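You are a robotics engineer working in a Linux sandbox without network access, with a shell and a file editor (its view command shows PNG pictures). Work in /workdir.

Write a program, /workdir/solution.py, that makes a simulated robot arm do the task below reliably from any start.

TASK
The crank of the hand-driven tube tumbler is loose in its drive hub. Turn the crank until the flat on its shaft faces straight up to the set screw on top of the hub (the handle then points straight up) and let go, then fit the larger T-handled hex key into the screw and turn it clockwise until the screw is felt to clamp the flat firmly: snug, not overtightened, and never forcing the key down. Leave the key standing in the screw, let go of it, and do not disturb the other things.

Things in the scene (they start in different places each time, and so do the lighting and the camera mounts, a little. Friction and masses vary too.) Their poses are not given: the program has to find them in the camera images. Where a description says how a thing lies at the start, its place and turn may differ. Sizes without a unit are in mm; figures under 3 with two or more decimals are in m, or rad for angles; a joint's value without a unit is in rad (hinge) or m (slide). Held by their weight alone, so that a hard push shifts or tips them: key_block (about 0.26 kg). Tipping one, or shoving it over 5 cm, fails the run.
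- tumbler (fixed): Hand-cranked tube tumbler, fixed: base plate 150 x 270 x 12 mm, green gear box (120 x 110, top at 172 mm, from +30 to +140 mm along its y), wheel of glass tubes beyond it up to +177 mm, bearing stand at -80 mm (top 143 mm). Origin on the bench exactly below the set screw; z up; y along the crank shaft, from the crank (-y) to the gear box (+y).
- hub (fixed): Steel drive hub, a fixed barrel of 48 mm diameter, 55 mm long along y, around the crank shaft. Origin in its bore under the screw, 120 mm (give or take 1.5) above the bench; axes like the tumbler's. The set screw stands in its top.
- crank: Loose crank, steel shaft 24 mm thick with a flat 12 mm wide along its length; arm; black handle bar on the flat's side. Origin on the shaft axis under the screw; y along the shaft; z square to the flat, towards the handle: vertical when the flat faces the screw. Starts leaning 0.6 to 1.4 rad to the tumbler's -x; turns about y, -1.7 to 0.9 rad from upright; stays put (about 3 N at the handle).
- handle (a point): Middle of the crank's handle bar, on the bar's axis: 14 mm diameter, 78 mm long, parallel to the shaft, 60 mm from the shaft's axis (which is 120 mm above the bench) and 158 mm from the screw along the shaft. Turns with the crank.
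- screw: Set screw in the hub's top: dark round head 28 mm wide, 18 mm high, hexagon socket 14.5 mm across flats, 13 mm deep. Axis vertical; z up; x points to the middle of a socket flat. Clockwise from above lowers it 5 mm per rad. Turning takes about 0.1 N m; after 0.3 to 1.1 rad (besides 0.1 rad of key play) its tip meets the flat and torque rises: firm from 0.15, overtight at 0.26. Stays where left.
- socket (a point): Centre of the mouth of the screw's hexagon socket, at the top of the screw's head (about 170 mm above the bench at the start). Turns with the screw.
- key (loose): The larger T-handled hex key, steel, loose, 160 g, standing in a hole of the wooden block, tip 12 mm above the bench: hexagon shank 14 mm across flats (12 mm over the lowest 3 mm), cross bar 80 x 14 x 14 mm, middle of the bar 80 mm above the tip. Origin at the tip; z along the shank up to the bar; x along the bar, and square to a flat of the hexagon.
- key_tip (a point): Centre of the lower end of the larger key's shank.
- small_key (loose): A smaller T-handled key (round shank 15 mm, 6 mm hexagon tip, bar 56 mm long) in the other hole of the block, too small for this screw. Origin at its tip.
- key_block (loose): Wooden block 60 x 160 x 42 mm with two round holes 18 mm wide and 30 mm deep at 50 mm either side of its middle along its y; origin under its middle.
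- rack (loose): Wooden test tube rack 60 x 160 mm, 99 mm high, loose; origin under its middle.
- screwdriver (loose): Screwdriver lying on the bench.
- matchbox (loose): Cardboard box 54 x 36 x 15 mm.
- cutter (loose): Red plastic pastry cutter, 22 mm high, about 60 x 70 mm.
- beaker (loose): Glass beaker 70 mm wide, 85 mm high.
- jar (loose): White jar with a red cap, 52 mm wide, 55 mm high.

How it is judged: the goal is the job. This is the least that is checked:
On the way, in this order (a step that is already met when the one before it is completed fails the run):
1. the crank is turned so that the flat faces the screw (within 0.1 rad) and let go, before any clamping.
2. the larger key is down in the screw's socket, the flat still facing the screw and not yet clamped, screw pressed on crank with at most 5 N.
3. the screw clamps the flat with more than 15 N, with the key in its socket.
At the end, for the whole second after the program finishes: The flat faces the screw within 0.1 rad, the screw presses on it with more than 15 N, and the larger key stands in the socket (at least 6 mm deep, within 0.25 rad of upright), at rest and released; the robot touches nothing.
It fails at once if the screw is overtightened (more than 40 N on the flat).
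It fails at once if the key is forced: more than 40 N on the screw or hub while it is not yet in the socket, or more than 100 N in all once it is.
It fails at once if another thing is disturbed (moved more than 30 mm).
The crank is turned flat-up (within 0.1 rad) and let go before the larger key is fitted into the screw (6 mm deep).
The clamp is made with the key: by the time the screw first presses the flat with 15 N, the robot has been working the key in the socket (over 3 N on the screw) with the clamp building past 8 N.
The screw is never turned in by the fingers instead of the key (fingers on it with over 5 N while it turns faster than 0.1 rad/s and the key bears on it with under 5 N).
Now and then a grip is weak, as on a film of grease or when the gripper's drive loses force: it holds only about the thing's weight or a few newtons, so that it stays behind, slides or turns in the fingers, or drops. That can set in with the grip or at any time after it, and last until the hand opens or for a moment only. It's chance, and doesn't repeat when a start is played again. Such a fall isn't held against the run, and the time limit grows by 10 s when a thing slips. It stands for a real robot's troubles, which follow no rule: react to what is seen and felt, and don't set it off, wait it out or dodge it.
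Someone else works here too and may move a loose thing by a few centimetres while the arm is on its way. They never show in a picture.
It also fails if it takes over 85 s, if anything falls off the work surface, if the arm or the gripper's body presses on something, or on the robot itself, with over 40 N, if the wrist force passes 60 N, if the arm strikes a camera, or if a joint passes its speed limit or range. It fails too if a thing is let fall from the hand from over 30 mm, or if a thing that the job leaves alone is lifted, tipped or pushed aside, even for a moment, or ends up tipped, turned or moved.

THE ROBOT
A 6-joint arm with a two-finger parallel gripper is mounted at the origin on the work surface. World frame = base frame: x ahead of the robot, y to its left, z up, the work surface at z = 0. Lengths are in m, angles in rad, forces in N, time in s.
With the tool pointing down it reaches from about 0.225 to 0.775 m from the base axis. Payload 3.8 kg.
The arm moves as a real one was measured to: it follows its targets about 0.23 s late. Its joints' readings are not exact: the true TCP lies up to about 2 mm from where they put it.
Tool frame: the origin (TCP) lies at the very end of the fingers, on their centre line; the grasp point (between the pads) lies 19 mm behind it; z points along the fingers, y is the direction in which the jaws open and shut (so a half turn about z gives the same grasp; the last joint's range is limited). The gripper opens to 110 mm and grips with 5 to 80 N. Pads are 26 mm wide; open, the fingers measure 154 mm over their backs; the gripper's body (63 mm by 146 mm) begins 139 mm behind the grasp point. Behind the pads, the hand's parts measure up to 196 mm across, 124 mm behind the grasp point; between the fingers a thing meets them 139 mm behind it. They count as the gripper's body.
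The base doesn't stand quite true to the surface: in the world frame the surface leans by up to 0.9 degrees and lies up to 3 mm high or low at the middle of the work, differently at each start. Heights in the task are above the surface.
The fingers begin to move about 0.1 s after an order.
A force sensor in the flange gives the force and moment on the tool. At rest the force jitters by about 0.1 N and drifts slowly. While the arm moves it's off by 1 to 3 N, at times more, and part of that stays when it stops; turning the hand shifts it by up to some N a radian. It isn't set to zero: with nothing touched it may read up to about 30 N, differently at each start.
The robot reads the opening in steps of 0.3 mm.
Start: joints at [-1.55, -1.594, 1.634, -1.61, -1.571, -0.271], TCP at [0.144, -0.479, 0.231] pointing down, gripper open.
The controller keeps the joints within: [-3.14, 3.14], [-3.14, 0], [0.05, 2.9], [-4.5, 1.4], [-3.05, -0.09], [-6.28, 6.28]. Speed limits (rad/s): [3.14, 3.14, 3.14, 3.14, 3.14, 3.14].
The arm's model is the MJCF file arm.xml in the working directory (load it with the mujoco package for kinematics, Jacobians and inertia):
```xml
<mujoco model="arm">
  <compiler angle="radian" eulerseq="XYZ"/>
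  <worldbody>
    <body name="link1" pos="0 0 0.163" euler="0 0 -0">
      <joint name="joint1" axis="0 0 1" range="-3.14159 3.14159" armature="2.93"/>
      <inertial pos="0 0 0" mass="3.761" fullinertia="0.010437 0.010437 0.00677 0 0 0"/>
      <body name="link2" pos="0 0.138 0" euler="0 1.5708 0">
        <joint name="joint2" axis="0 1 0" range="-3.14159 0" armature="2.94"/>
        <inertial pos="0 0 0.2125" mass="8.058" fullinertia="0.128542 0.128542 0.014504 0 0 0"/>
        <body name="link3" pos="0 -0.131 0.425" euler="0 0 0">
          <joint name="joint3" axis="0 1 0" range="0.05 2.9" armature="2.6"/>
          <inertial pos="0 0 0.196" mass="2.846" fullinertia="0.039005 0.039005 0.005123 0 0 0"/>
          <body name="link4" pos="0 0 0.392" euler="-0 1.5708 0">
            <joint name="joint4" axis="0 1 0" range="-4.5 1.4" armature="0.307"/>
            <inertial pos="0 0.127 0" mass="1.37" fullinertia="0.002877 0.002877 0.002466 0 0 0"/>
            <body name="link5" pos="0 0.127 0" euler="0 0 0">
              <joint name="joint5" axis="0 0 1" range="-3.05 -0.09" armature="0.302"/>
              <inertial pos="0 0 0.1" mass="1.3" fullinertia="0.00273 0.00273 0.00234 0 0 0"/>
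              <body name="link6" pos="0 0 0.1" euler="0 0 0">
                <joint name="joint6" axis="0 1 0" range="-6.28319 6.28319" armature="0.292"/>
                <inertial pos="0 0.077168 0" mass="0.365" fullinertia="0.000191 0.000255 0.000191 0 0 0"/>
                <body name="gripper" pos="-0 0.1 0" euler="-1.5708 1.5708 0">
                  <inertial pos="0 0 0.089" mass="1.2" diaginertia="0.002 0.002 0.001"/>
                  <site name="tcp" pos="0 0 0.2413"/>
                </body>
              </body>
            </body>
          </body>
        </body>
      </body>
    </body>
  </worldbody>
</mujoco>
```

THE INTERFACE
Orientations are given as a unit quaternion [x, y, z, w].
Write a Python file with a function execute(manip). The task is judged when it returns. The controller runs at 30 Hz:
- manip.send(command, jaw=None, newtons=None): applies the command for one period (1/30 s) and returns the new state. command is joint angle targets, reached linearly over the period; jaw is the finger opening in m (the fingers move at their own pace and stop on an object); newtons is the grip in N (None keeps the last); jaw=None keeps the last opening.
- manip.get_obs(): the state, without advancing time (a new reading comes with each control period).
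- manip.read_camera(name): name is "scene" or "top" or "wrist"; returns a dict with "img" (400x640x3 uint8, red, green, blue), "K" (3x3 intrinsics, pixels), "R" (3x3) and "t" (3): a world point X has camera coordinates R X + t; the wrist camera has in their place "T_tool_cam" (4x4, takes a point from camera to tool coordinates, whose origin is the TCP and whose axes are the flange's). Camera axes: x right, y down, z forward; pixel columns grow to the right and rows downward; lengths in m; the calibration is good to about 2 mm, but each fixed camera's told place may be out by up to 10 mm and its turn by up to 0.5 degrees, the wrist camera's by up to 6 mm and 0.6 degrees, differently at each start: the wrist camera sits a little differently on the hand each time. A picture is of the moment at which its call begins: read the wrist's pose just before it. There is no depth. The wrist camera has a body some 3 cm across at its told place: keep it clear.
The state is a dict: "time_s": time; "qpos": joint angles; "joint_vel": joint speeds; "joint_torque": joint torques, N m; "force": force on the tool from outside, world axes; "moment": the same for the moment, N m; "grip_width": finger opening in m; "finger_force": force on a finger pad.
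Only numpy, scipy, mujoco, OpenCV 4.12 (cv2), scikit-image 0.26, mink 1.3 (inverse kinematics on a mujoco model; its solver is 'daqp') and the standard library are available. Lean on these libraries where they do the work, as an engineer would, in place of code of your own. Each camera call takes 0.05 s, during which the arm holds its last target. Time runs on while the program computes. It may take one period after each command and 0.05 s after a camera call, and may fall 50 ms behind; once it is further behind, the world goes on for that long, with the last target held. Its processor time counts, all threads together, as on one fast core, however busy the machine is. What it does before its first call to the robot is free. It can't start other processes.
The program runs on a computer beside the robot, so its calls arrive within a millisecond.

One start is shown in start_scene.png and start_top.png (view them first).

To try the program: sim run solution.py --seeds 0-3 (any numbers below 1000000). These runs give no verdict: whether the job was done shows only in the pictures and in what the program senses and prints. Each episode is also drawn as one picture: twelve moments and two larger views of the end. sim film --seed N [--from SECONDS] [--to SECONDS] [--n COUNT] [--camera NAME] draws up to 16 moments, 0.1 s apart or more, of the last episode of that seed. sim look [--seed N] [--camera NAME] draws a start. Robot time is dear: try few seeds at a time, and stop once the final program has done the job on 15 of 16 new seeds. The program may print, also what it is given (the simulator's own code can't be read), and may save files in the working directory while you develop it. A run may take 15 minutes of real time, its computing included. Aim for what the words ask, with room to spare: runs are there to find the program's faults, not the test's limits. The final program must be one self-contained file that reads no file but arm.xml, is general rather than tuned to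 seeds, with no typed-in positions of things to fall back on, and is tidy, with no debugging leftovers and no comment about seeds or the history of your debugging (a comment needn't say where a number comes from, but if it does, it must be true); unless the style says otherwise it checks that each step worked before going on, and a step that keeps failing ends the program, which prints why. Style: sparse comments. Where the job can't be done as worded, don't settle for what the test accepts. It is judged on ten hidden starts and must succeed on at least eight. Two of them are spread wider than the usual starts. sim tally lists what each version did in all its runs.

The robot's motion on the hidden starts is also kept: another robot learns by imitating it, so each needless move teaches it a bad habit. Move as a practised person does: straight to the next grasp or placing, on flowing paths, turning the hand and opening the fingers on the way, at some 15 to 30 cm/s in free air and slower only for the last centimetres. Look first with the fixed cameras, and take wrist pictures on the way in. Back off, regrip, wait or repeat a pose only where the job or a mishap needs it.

View /workdir/start_scene.png

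View /workdir/start_top.png

```bash
cd /workdir; ls -la; sim --help; sim run --help; sim look --help; sim film --help; nproc; python -V
```

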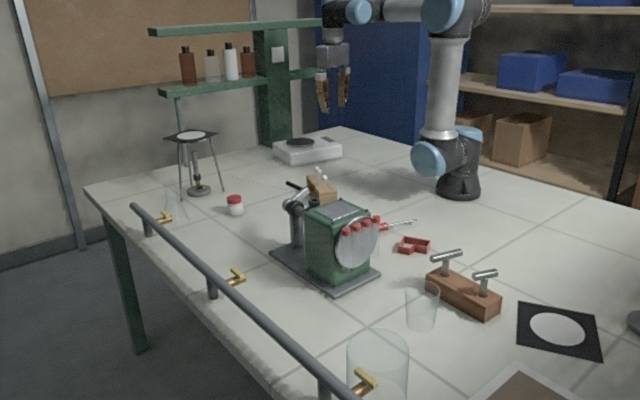

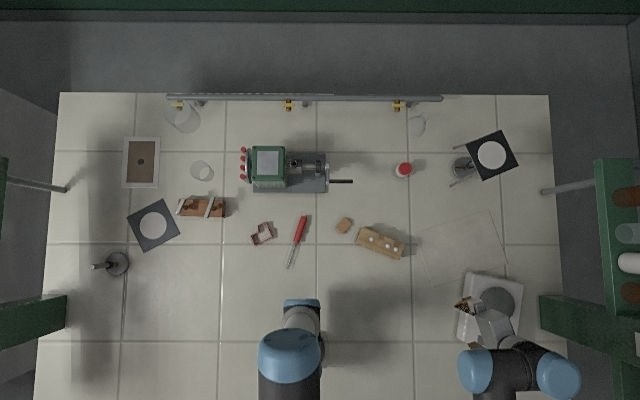

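```text
total 664
drwxr-xr-x  3 agent agent   4096 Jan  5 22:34 .
drwxr-xr-x 23 root  root    4096 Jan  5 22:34 ..
-rw-r--r--  1 agent agent   1907 Jan  1  1970 arm.xml
drwxr-xr-x  2 agent agent   4096 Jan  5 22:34 pics
-rw-r--r--  1 agent agent 340124 Jan  1  1970 start_scene.png
-rw-r--r--  1 agent agent 317363 Jan  1  1970 start_top.png
usage: sim [-h] {run,look,film,tally} ...

positional arguments:
  {run,look,film,tally}

options:
  -h, --help            show this help message and exit
usage: sim run [-h] [--seeds SEEDS] [--film] program

positional arguments:
  program

options:
  -h, --help     show this help message and exit
  --seeds SEEDS
  --film
usage: sim look [-h] [--seed SEED] [--camera CAMERA]

options:
  -h, --help       show this help message and exit
  --seed SEED
  --camera CAMERA
usage: sim film [-h] [--seed SEED] [--from START] [--to STOP] [--n N]
                [--camera CAMERA]

options:
  -h, --help       show this help message and exit
  --seed SEED
  --from START
  --to STOP
  --n N
  --camera CAMERA
4
Python 3.13.15
```

```bash
cd /workdir; for s in 0 1 2 3; do sim look --seed $s --camera top; done; sim look --seed 0 --camera wrist; sim look --seed 1; ls pics; sim tally
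```

```text
picture: /workdir/pics/look_1.png
picture: /workdir/pics/look_2.png
picture: /workdir/pics/look_3.png
picture: /workdir/pics/look_4.png
picture: /workdir/pics/look_5.png
picture: /workdir/pics/look_6.png
look_1.png
look_2.png
look_3.png
look_4.png
look_5.png
look_6.png
no runs yet
```

```bash
cd /workdir; python -c "
import cv2,numpy as np
im=[cv2.imread(f'pics/look_{i}.png') for i in range(1,7)]
print([i.shape for i in im])
cv2.imwrite('m.png',np.vstack([np.hstack(im[i:i+2]) for i in (0,2,4)]))"
```

View /workdir/m.png

```text
[(400, 640, 3), (400, 640, 3), (400, 640, 3), (400, 640, 3), (400, 640, 3), (400, 640, 3)]
```

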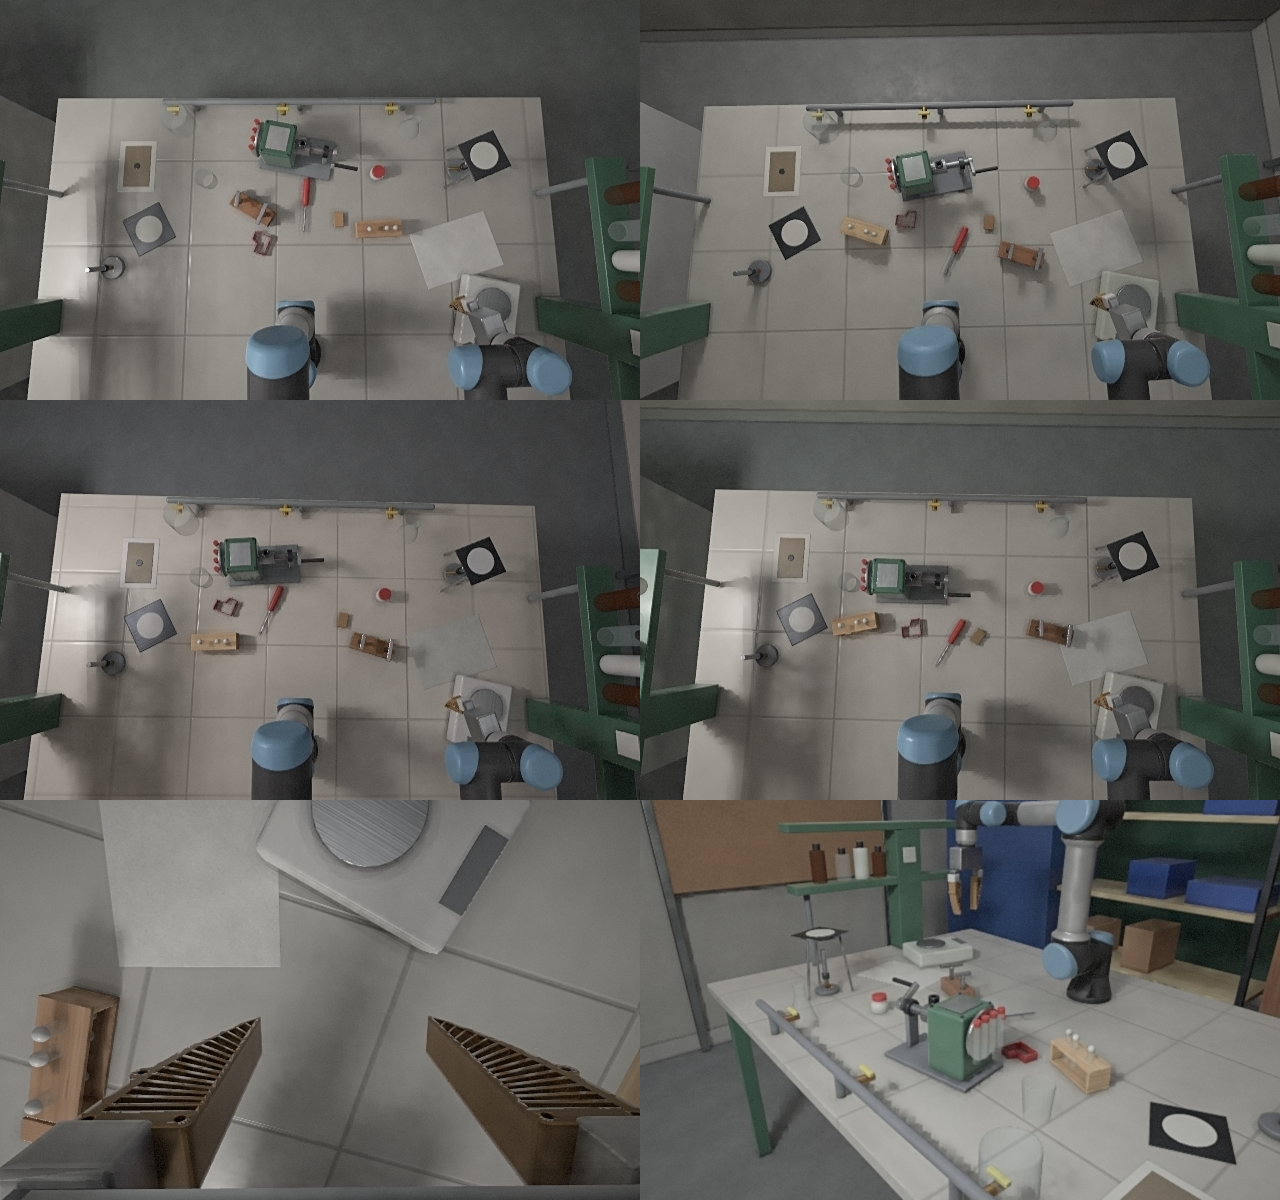

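```bash
cd /workdir; mkdir -p data; cat > probe0.py <<'E'
import pickle, glob, numpy as np
def execute(manip):
    np.set_printoptions(precision=4, suppress=True)
    o = manip.get_obs()
    d = {n: manip.read_camera(n) for n in ("top","scene","wrist")}
    d["obs"]=o
    h = int(d["top"]["img"].astype(int).sum())
    pickle.dump(d, open(f"data/start_{h}.pkl","wb"))
    print(h)
    if len(glob.glob("data/*.pkl"))<3:
        print(o)
        for n in ("top","scene","wrist"): print(n,{k:v for k,v in d[n].items() if k!="img"})
E
time sim run probe0.py --seeds 0-11; ls data pics
```

```text
seed 0: ran (1.45 s)
  peaks (forces smoothed over 0.04 s; joint_speed as a share of its limit): {'wrist_N': 0.02, 'joint_speed': 0.0}
  printed:
    76638465
    {'time_s': 0.0, 'qpos': array([-1.5503, -1.5943,  1.6338, -1.6103, -1.5708, -0.2713]), 'joint_vel': array([ 0.0011, -0.0007, -0.0027,  0.0001, -0.0023, -0.    ]), 'joint_torque': array([ -0.1198, -23.0933, -24.5928,  -2.8485,   0.0012,   0.0053]), 'force': array([  4.434 ,   8.0725, -13.4927]), 'moment': array([ 0.2791, -0.2815, -0.0762]), 'finger_force': 0.0, 'grip_width': 0.11055000000000001}
    top {'K': array([[335.073 ,   0.    , 313.5157],
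           [  0.    , 335.073 , 202.7147],
           [  0.    ,   0.    ,   1.    ]]), 'R': array([[-0.0102, -0.9999, -0.0067],
           [-0.9913,  0.011 , -0.1311],
           [ 0.1312,  0.0053, -0.9913]]), 't': array([-0.0463,  0.5382,  1.1969])}
    scene {'K': array([[467.623 ,   0.    , 329.776 ],
           [  0.    , 467.623 , 199.8455],
           [  0.    ,   0.    ,   1.    ]]), 'R': array([[-0.7659,  0.6427,  0.0174],
           [ 0.2524,  0.3255, -0.9113],
           [-0.5913, -0.6936, -0.4115]]), 't': array([ 0.4091, -0.0101,  1.6102])}
    wrist {'K': array([[346.3542,   0.    , 327.2911],
           [  0.    , 346.3542, 194.6492],
           [  0.    ,   0.    ,   1.    ]]), 'T_tool_cam': array([[-0.0011,  0.9751,  0.2216, -0.0735],
           [-1.    , -0.0007, -0.0018,  0.0098],
           [-0.0016, -0.2216,  0.9751, -0.2221],
           [ 0.    ,  0.    ,  0.    ,  1.    ]])}
seed 1: ran (1.45 s)
  peaks (forces smoothed over 0.04 s; joint_speed as a share of its limit): {'wrist_N': 0.04, 'joint_speed': 0.0}
  printed:
    75757307
seed 2: ran (1.45 s)
  peaks (forces smoothed over 0.04 s; joint_speed as a share of its limit): {'wrist_N': 0.02, 'joint_speed': 0.0}
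  printed:
    72818421
    {'time_s': 0.0, 'qpos': array([-1.5503, -1.5943,  1.6338, -1.6103, -1.5708, -0.2713]), 'joint_vel': array([-0.0012, -0.0014,  0.0012,  0.0016,  0.0008, -0.0012]), 'joint_torque': array([ -0.2203, -23.0355, -24.6014,  -2.8543,  -0.0052,  -0.0095]), 'force': array([ -0.3355,  -2.7911, -11.6644]), 'moment': array([-0.0144,  0.1727, -0.0402]), 'finger_force': 0.0, 'grip_width': 0.11055000000000001}
    top {'K': array([[335.073 ,   0.    , 313.5157],
           [  0.    , 335.073 , 202.7147],
           [  0.    ,   0.    ,   1.    ]]), 'R': array([[ 0.0138, -0.9998,  0.0155],
           [-0.99  , -0.0158, -0.1402],
           [ 0.1405, -0.0134, -0.99  ]]), 't': array([-0.0592,  0.5403,  1.2165])}
    scene {'K': array([[467.623 ,   0.    , 329.776 ],
           [  0.    , 467.623 , 199.8455],
           [  0.    ,   0.    ,   1.    ]]), 'R': array([[-0.7634,  0.6457, -0.0171],
           [ 0.2749,  0.3007, -0.9132],
           [-0.5845, -0.7019, -0.4071]]), 't': array([ 0.4324, -0.0389,  1.6141])}
    wrist {'K': array([[346.3542,   0.    , 327.2911],
           [  0.    , 346.3542, 194.6492],
           [  0.    ,   0.    ,   1.    ]]), 'T_tool_cam': array([[-0.0011,  0.9751,  0.2216, -0.0735],
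           [-1.    , -0.0007, -0.0018,  0.0098],
           [-0.0016, -0.2216,  0.9751, -0.2221],
           [ 0.    ,  0.    ,  0.    ,  1.    ]])}
seed 3: ran (1.45 s)
  peaks (forces smoothed over 0.04 s; joint_speed as a share of its limit): {'wrist_N': 0.02, 'joint_speed': 0.0}
  printed:
    73995725
seed 4: ran (1.45 s)
  peaks (forces smoothed over 0.04 s; joint_speed as a share of its limit): {'wrist_N': 0.02, 'joint_speed': 0.0}
  printed:
    71850468
seed 5: ran (1.45 s)
  peaks (forces smoothed over 0.04 s; joint_speed as a share of its limit): {'wrist_N': 0.02, 'joint_speed': 0.0}
  printed:
    72441667
seed 6: ran (1.45 s)
  peaks (forces smoothed over 0.04 s; joint_speed as a share of its limit): {'wrist_N': 0.02, 'joint_speed': 0.0}
  printed:
    75545101
seed 7: ran (1.45 s)
  peaks (forces smoothed over 0.04 s; joint_speed as a share of its limit): {'wrist_N': 0.02, 'joint_speed': 0.0}
  printed:
    75176258
seed 8: ran (1.45 s)
  peaks (forces smoothed over 0.04 s; joint_speed as a share of its limit): {'wrist_N': 0.02, 'joint_speed': 0.0}
  printed:
    74441378
seed 9: ran (1.45 s)
  peaks (forces smoothed over 0.04 s; joint_speed as a share of its limit): {'wrist_N': 0.05, 'joint_speed': 0.0}
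  printed:
    70470085
seed 10: ran (1.45 s)
  peaks (forces smoothed over 0.04 s; joint_speed as a share of its limit): {'wrist_N': 0.03, 'joint_speed': 0.0}
  printed:
    73217274
seed 11: ran (1.45 s)
  peaks (forces smoothed over 0.04 s; joint_speed as a share of its limit): {'wrist_N': 0.02, 'joint_speed': 0.0}
  printed:
    73284317
12 run
data:
start_70470085.pkl
start_71850468.pkl
start_72441667.pkl
start_72818421.pkl
start_73217274.pkl
start_73284317.pkl
start_73995725.pkl
start_74441378.pkl
start_75176258.pkl
start_75545101.pkl
start_75757307.pkl
start_76638465.pkl

pics:
look_1.png
look_2.png
look_3.png
look_4.png
look_5.png
look_6.png

real	0m8.860s
user	0m0.023s
sys	0m0.005s
```

```bash
cd /workdir; i=0; for h in 76638465 75757307 72818421 73995725 71850468 72441667 75545101 75176258 74441378 70470085 73217274 73284317; do mv data/start_$h.pkl data/s$i.pkl; i=$((i+1)); done
python -c "
import cv2,numpy as np,pickle
D=[pickle.load(open(f'data/s{i}.pkl','rb')) for i in range(12)]
im=[cv2.resize(d['top']['img'][100:290,140:460,::-1],None,fx=2,fy=2,interpolation=cv2.INTER_CUBIC) for d in D]
cv2.imwrite('m.png',np.vstack([np.hstack(im[i:i+3]) for i in (0,3,6,9)]))
im=[cv2.resize(d['scene']['img'][150:340,200:520,::-1],None,fx=2,fy=2,interpolation=cv2.INTER_CUBIC) for d in D]
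cv2.imwrite('m2.png',np.vstack([np.hstack(im[i:i+3]) for i in (0,3,6,9)]))
for n in ('top','scene'): print(-D[0][n]['R'].T@D[0][n]['t'])
"
```

View /workdir/m.png

View /workdir/m2.png

```text
[ 0.37605287 -0.05859442  1.25679545]
[1.26800061 0.85714016 0.64625286]
```

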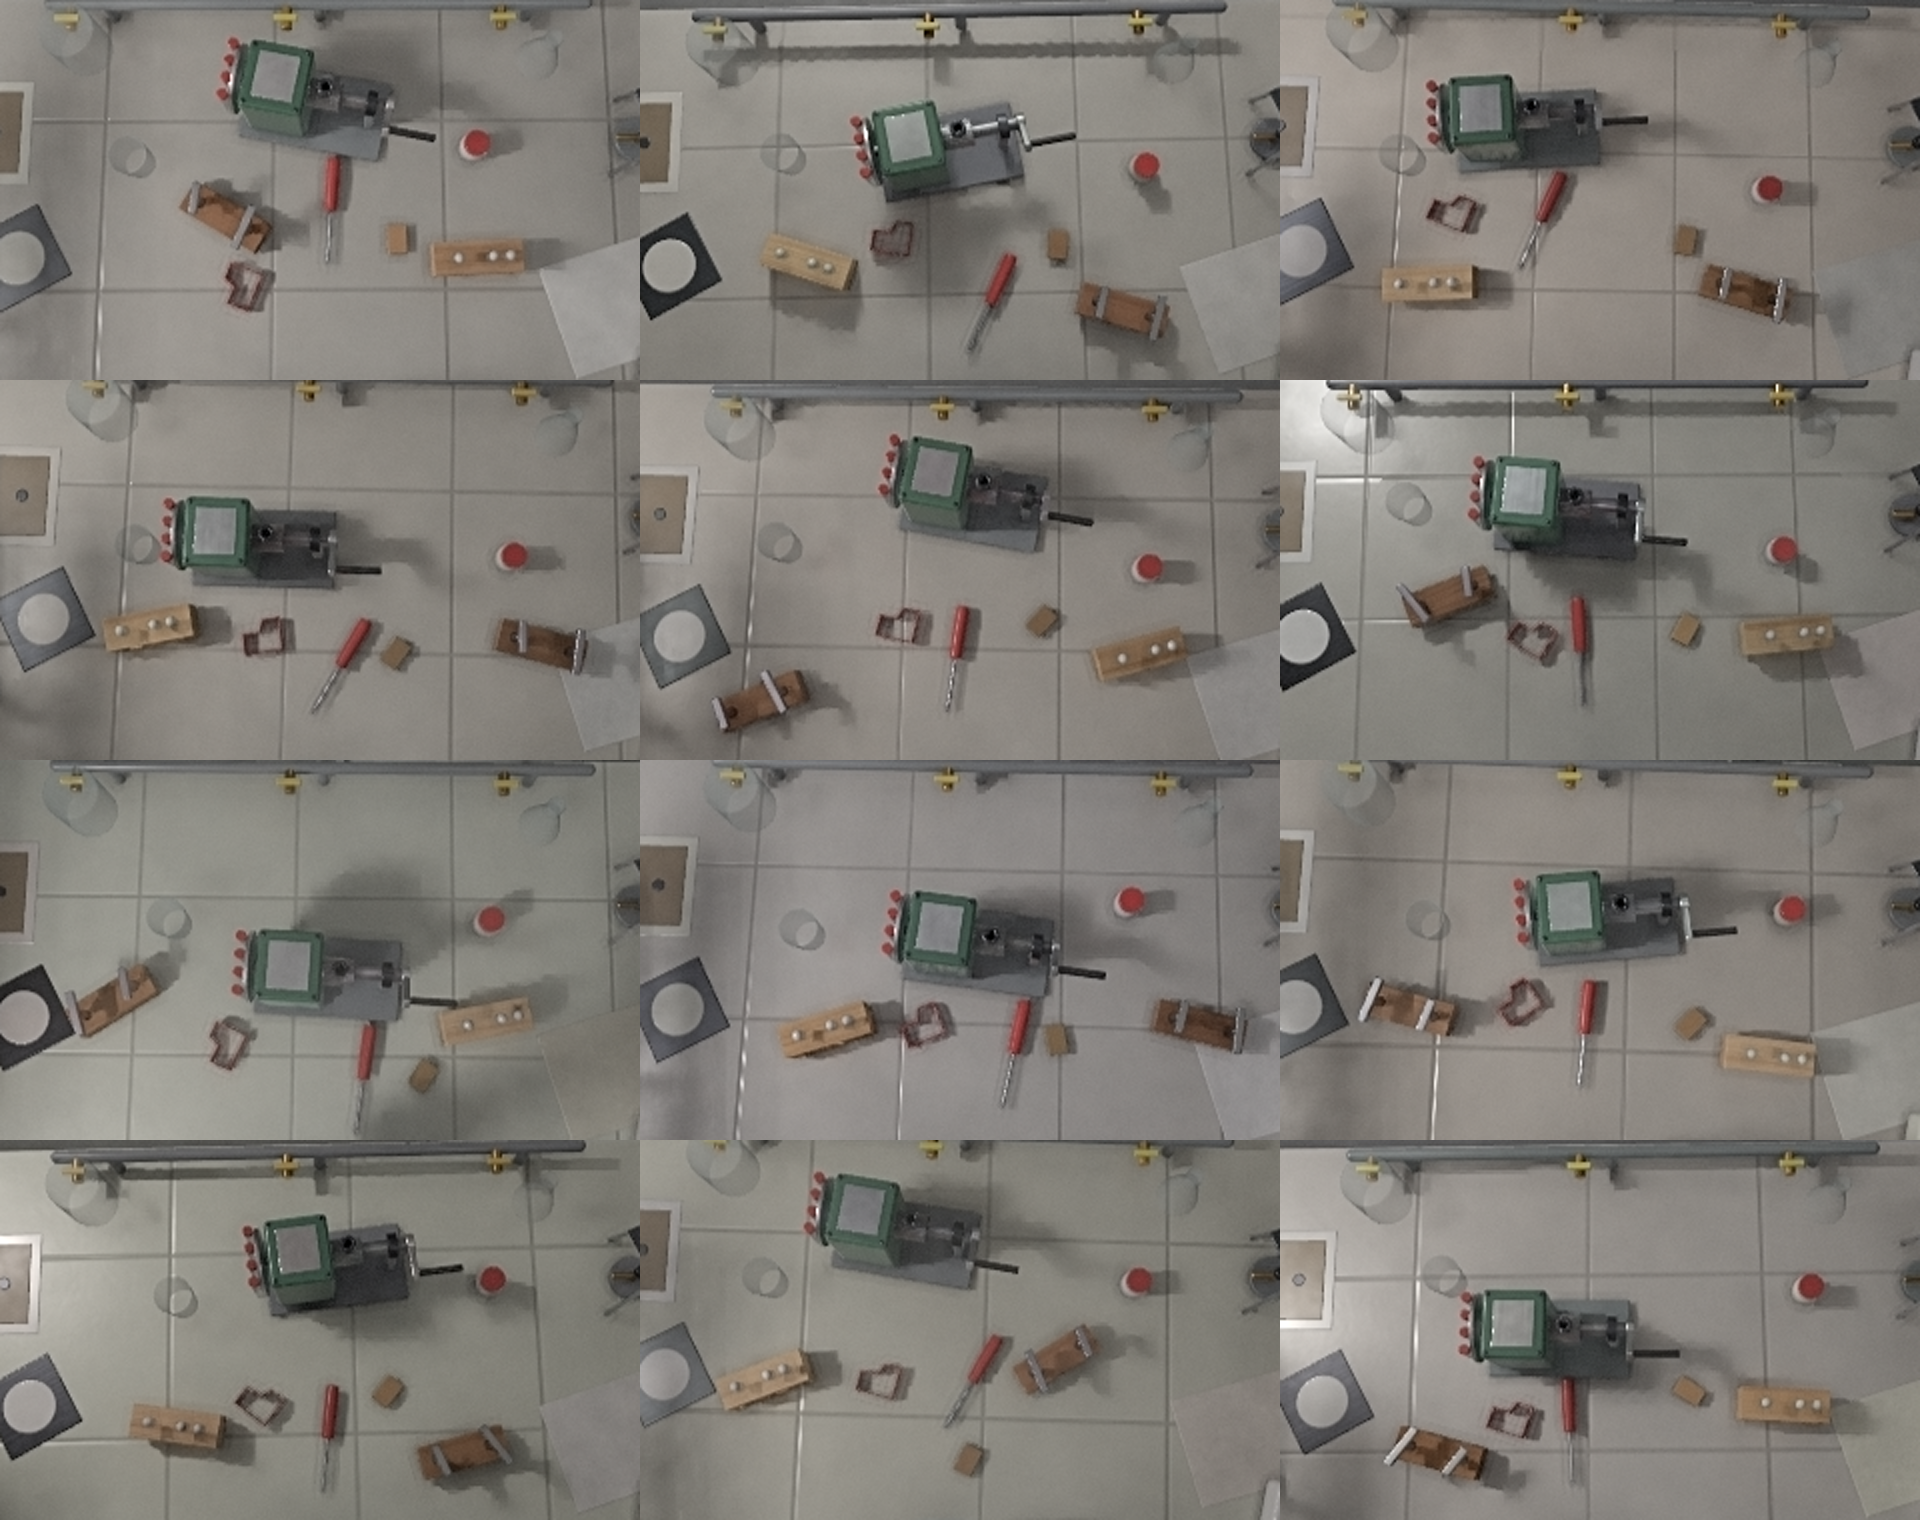

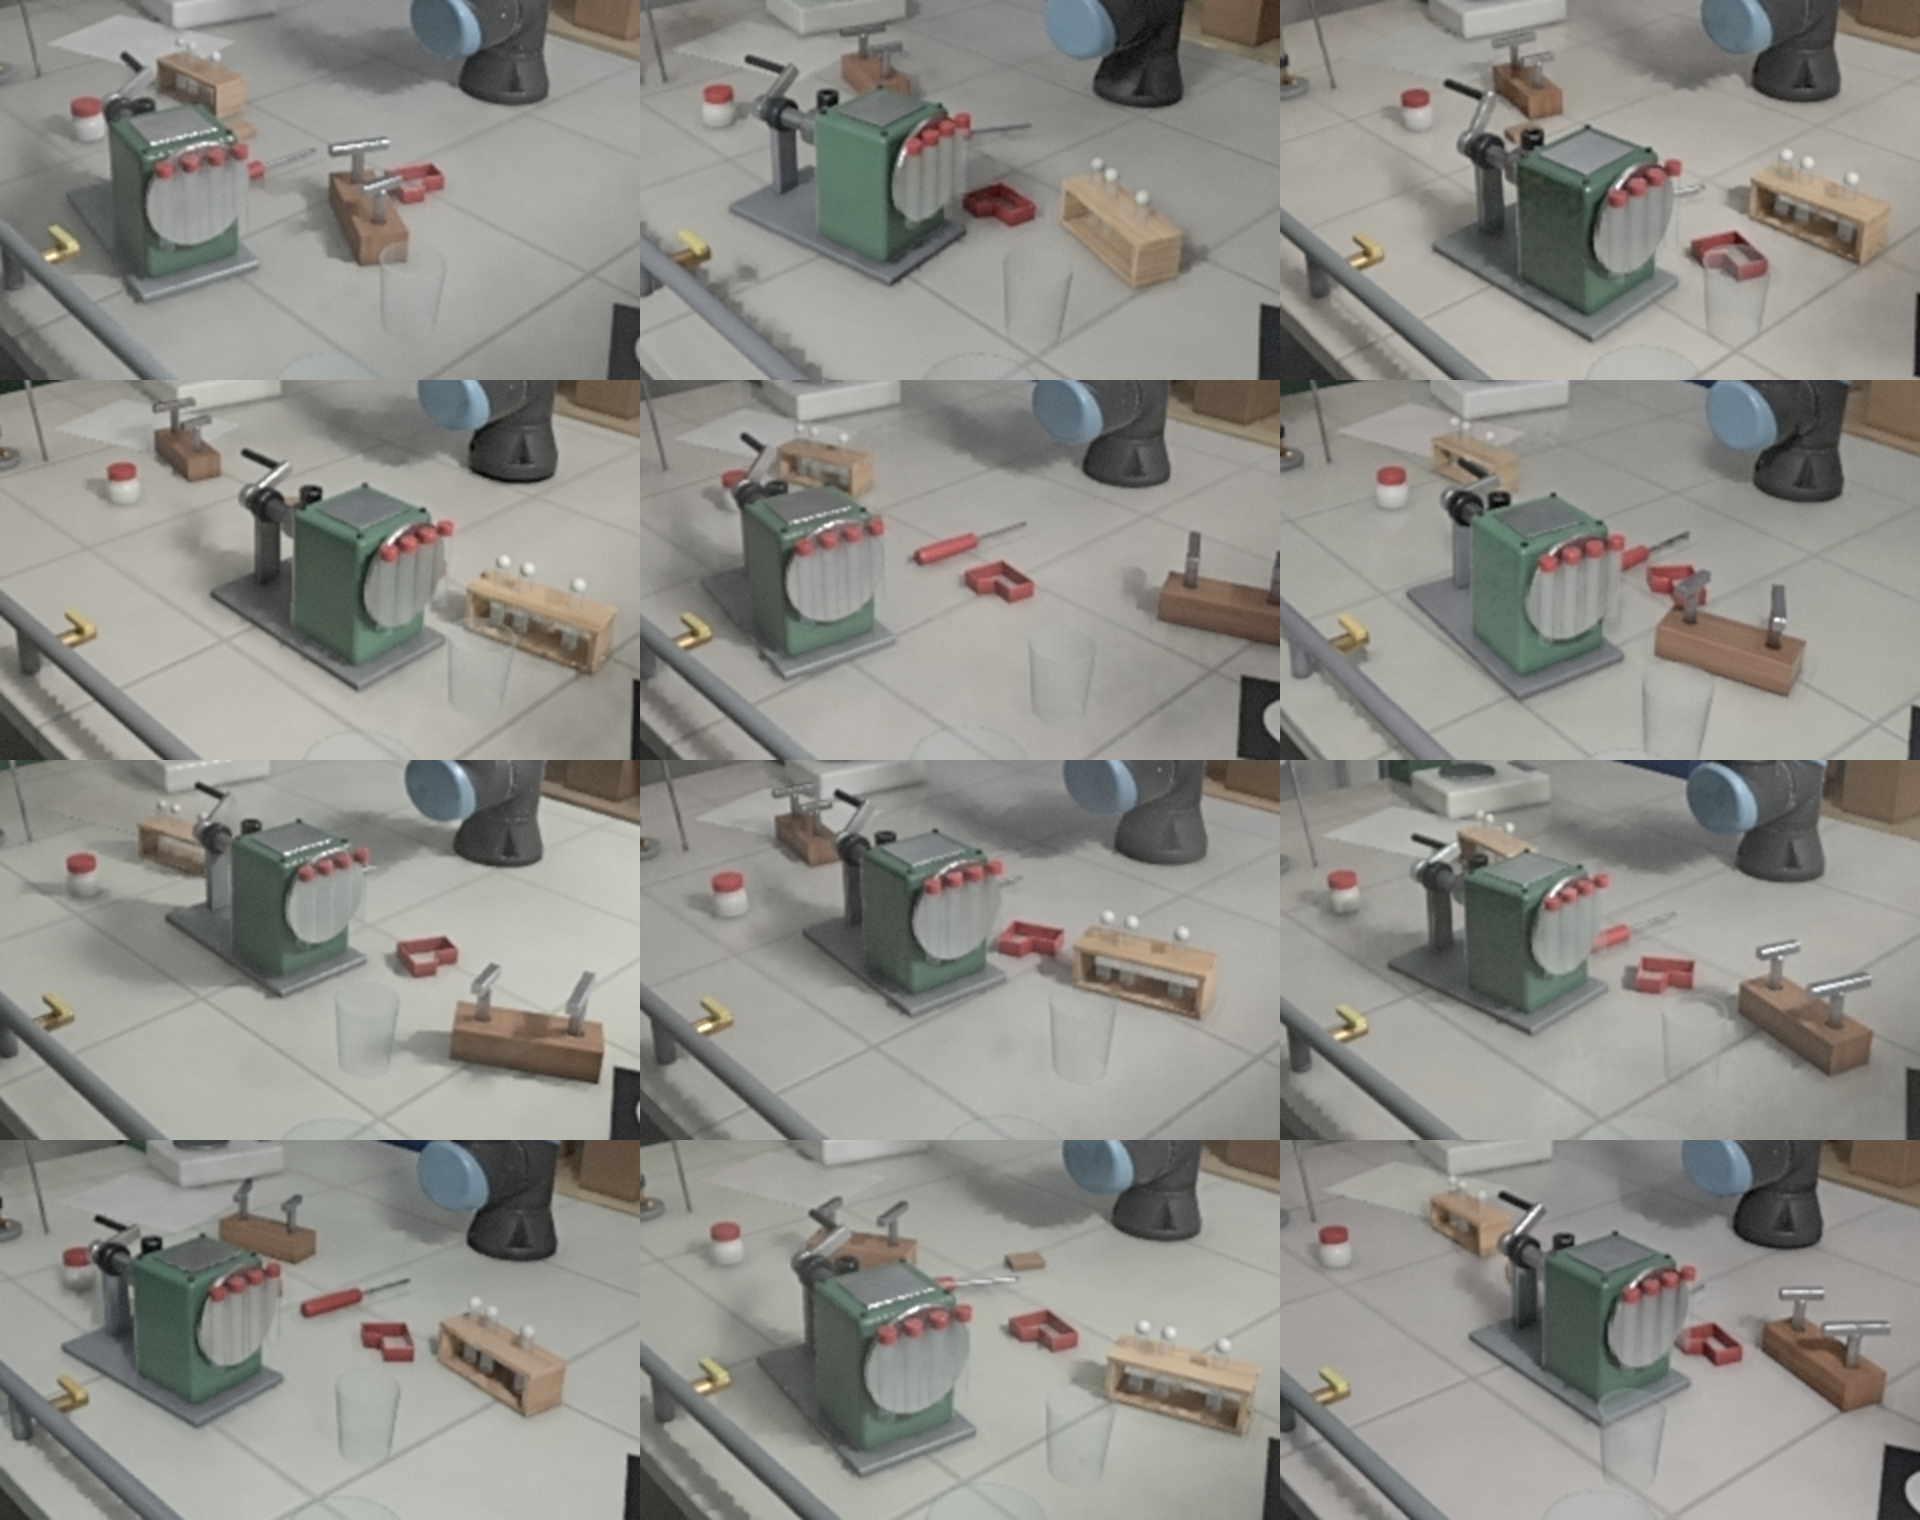

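```bash
cd /workdir; cat > base.py <<'E'
import pickle
import cv2, mujoco, numpy as np
from scipy.spatial.transform import Rotation
DT=1/30
DOWN=np.diag([1.,-1.,-1.])
def rot(v): return cv2.Rodrigues(np.asarray(v,float))[0]
def rz(a): return rot([0,0,a])
class Arm:
    def __init__(s, manip):
        s.manip=manip; s.m=mujoco.MjModel.from_xml_path("arm.xml"); s.d=mujoco.MjData(s.m)
        s.obs=manip.get_obs(); s.q=np.array(s.obs["qpos"]); p,R=s.fk(s.q)
        s.goal=np.r_[p,np.arctan2(R[1,0],R[0,0])%(2*np.pi),0,0]; s.moves=[]; s.jaw=None; s.newtons=None; s.log=[]; s.pics=[]
    def fk(s,q):
        s.d.qpos[:]=q; mujoco.mj_kinematics(s.m,s.d); return s.d.site_xpos[0].copy(), s.d.site_xmat[0].reshape(3,3).copy()
    def ik(s,pose):
        Rg=rot([pose[4],pose[5],0])@rz(pose[3])@DOWN; q=s.q.copy(); J=np.zeros((6,6))
        for _ in range(8):
            p,R=s.fk(q); e=np.r_[pose[:3]-p,Rotation.from_matrix(Rg@R.T).as_rotvec()]
            if abs(e).max()<1e-6: break
            mujoco.mj_comPos(s.m,s.d); mujoco.mj_jacSite(s.m,s.d,J[:3],J[3:],0)
            q+=np.linalg.solve(J.T@J+1e-6*np.eye(6),J.T@e)
        return q
    def aim(s,pose,T):
        pose=np.r_[pose,s.goal[len(pose):]]; s.moves.append((s.manip.get_obs()["time_s"],T,pose-s.goal)); s.goal=pose
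    def step(s):
        t=s.manip.get_obs()["time_s"]+DT; pose=s.goal.copy(); s.moves=[m for m in s.moves if t<m[0]+m[1]]
        for t0,T,d in s.moves:
            u=(t-t0)/T; pose-=d*(1-u**3*(10-15*u+6*u*u))
        s.q=s.ik(pose); s.obs=s.manip.send(s.q,s.jaw,s.newtons); p,R=s.fk(s.obs["qpos"]); s.p,s.R=p,R
        s.log.append(dict(s.obs,cmd=pose,p=p,R=R,qc=s.q))
    def wait(s,T):
        for _ in range(round(T/DT)): s.step()
    def go(s,pose,T,w=0.4):
        s.aim(pose,T)
        while s.moves: s.step()
        s.wait(w)
    def snap(s,tag,name="wrist"):
        o=s.manip.get_obs(); c=s.manip.read_camera(name); c["p"],c["Rt"]=s.fk(o["qpos"]); c["obs"]=o; c["tag"]=tag; s.pics.append(c); return c
def back(c,uv,z):
    d=c["R"].T@np.linalg.solve(c["K"],np.r_[uv,1]); o=-c["R"].T@c["t"]; return o+d*(z-o[2])/d[2]
E
python -c "
from base import *
for s,pts in ((0,[(325,87,.17),(410,134,.16),(247,227,.099),(237,246,.099),(257,207,.099)]),(1,[(957-640,129,.17),(1052-640,139,.165),(1159-640,317,.099),(1156-640,338,.099),(1163-640,296,.099)])):
  c=pickle.load(open(f'data/s{s}.pkl','rb'))['top']
  for u,v,z in pts: print(back(c,[u/2+140-.25,v/2+100-.25],z))
m=mujoco.MjModel.from_xml_path('arm.xml');d=mujoco.MjData(m);d.qpos=[-1.55, -1.594, 1.634, -1.61, -1.571, -0.271];mujoco.mj_kinematics(m,d);print(d.site_xmat.reshape(3,3))
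im=[cv2.resize(pickle.load(open(f'data/s{s}.pkl','rb'))['wrist']['img'][170:,:,::-1],None,fx=1.5,fy=1.5) for s in range(8)]
cv2.imwrite('m.png',np.vstack([np.hstack(im[i:i+2]) for i in (0,2,4,6)]))
"
```

View /workdir/m.png

```text
[ 0.7212532  -0.01705015  0.17      ]
[ 0.64142637 -0.15848428  0.16      ]
[0.49423719 0.12264615 0.099     ]
[0.46138181 0.13965883 0.099     ]
[0.52909111 0.10552256 0.099     ]
[0.64389843 0.0166882  0.17      ]
[ 0.62444865 -0.14334126  0.165     ]
[ 0.32159484 -0.32446222  0.099     ]
[ 0.286036   -0.31742303  0.099     ]
[ 0.35740069 -0.33328981  0.099     ]
[[-2.87669551e-01  9.57729702e-01 -2.16823468e-04]
 [ 9.57729368e-01  2.87669632e-01  8.00320639e-04]
 [ 8.28864375e-04  2.25696757e-05 -9.99999656e-01]]
```

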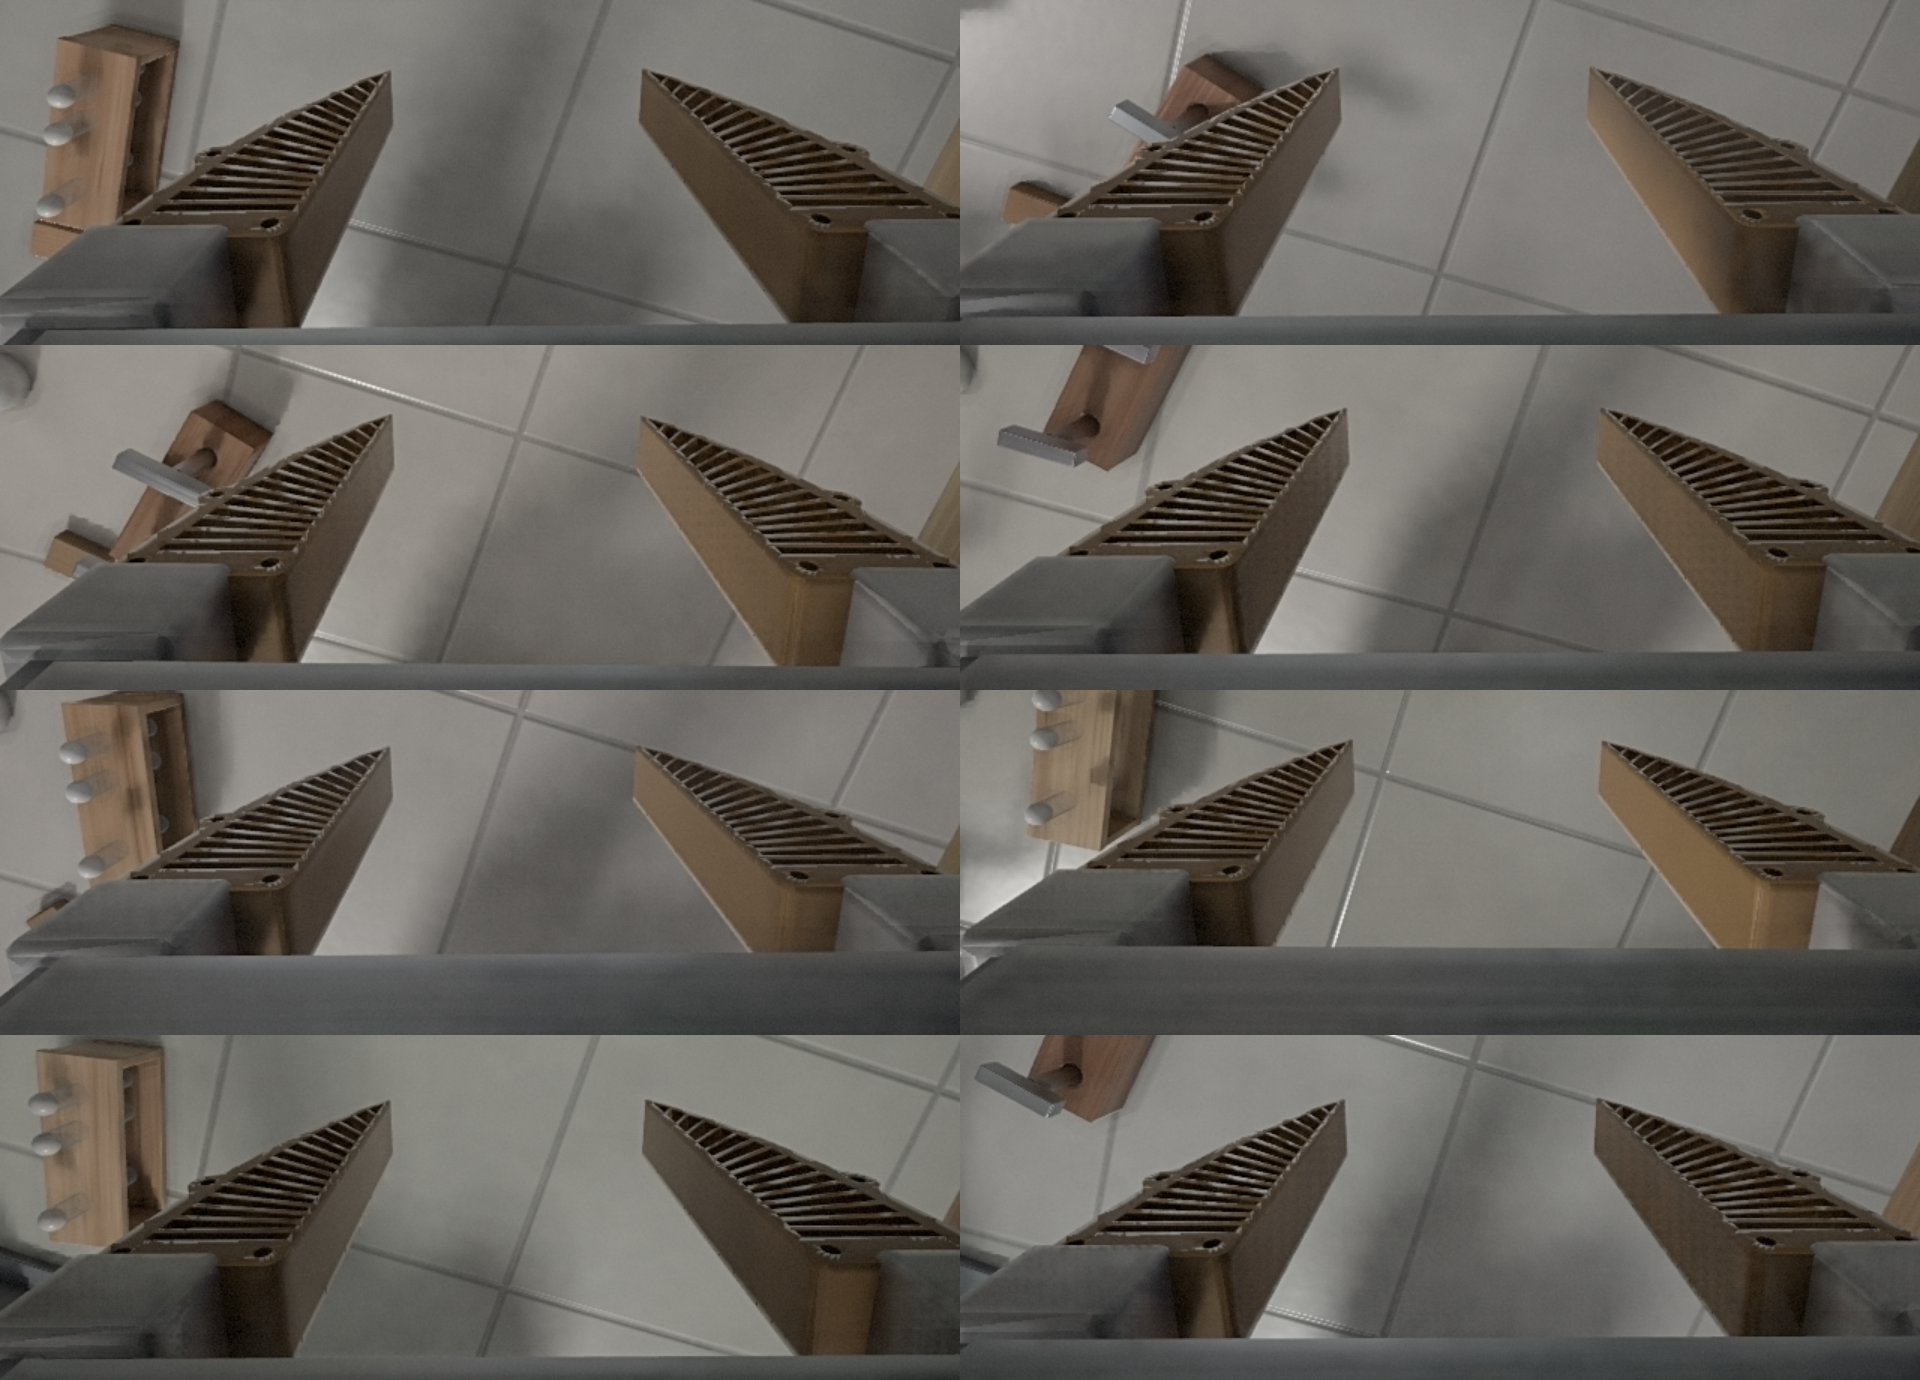

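```bash
cd /workdir; ls; cat > p1.py <<'E'
def execute(manip):
    a=Arm(manip); a.snap("start"); a.snap("top","top"); a.wait(0.5)
    S=np.array([.644,.0167]); H=np.array([.6244,-.1433]); Kp=np.array([.3216,-.3245]); y=np.pi/2+0.16
    a.aim([*H,.30,y],1.8); a.wait(1.1); a.snap("moving"); a.wait(1.0); a.snap("h30")
    a.go([*H,.22,y],.8); a.snap("h22")
    a.go([*(S+H)/2,.26,y],.8); a.snap("mid")
    a.go([*S,.26,y],.8); a.snap("s26")
    a.go([*S,.21,y],.8); a.snap("s21")
    a.go([*S,.26,y+1.57],1.5); a.snap("s26b")
    a.go([*S,.26,y+.57],3); a.wait(.5)
    a.go([*H,.28,y+3.14],2); a.snap("hrev")
    a.go([*Kp,.22,np.pi-.22],2); a.snap("k22")
    a.go([*Kp,.13,np.pi-.22],1); a.snap("k13")
    a.go([*Kp,.13,np.pi/2-.22],1.5); a.snap("k13b")
    a.jaw=0.014;a.newtons=20; a.wait(1.5); a.snap("shut")
    pickle.dump((a.log,a.pics),open("data/p1.pkl","wb"))
E
cat base.py p1.py > probe.py; time sim run probe.py --seeds 1
cat > show.py <<'E'
import cv2,numpy as np
def sheet(ims,cols,fn='m.png'):
    ims=list(ims)
    while len(ims)%cols: ims.append(np.zeros_like(ims[0]))
    cv2.imwrite(fn,np.vstack([np.hstack(ims[i:i+cols]) for i in range(0,len(ims),cols)])[:,:,::-1])
E
python -c "
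from show import *; import pickle
l,p=pickle.load(open('data/p1.pkl','rb')); sheet([c['img'] for c in p[2:]],3)"
```

View /workdir/m.png

```text
arm.xml
base.py
data
m.png
m2.png
pics
probe0.py
start_scene.png
start_top.png
seed 1: ran (24.8 s)
  peaks (forces smoothed over 0.04 s; joint_speed as a share of its limit): {'wrist_N': 2.04, 'joint_speed': 0.81}
seed 1 drawn, picture: /workdir/pics/film_13_1.png
1 run

real	0m23.245s
user	0m0.024s
sys	0m0.010s
```

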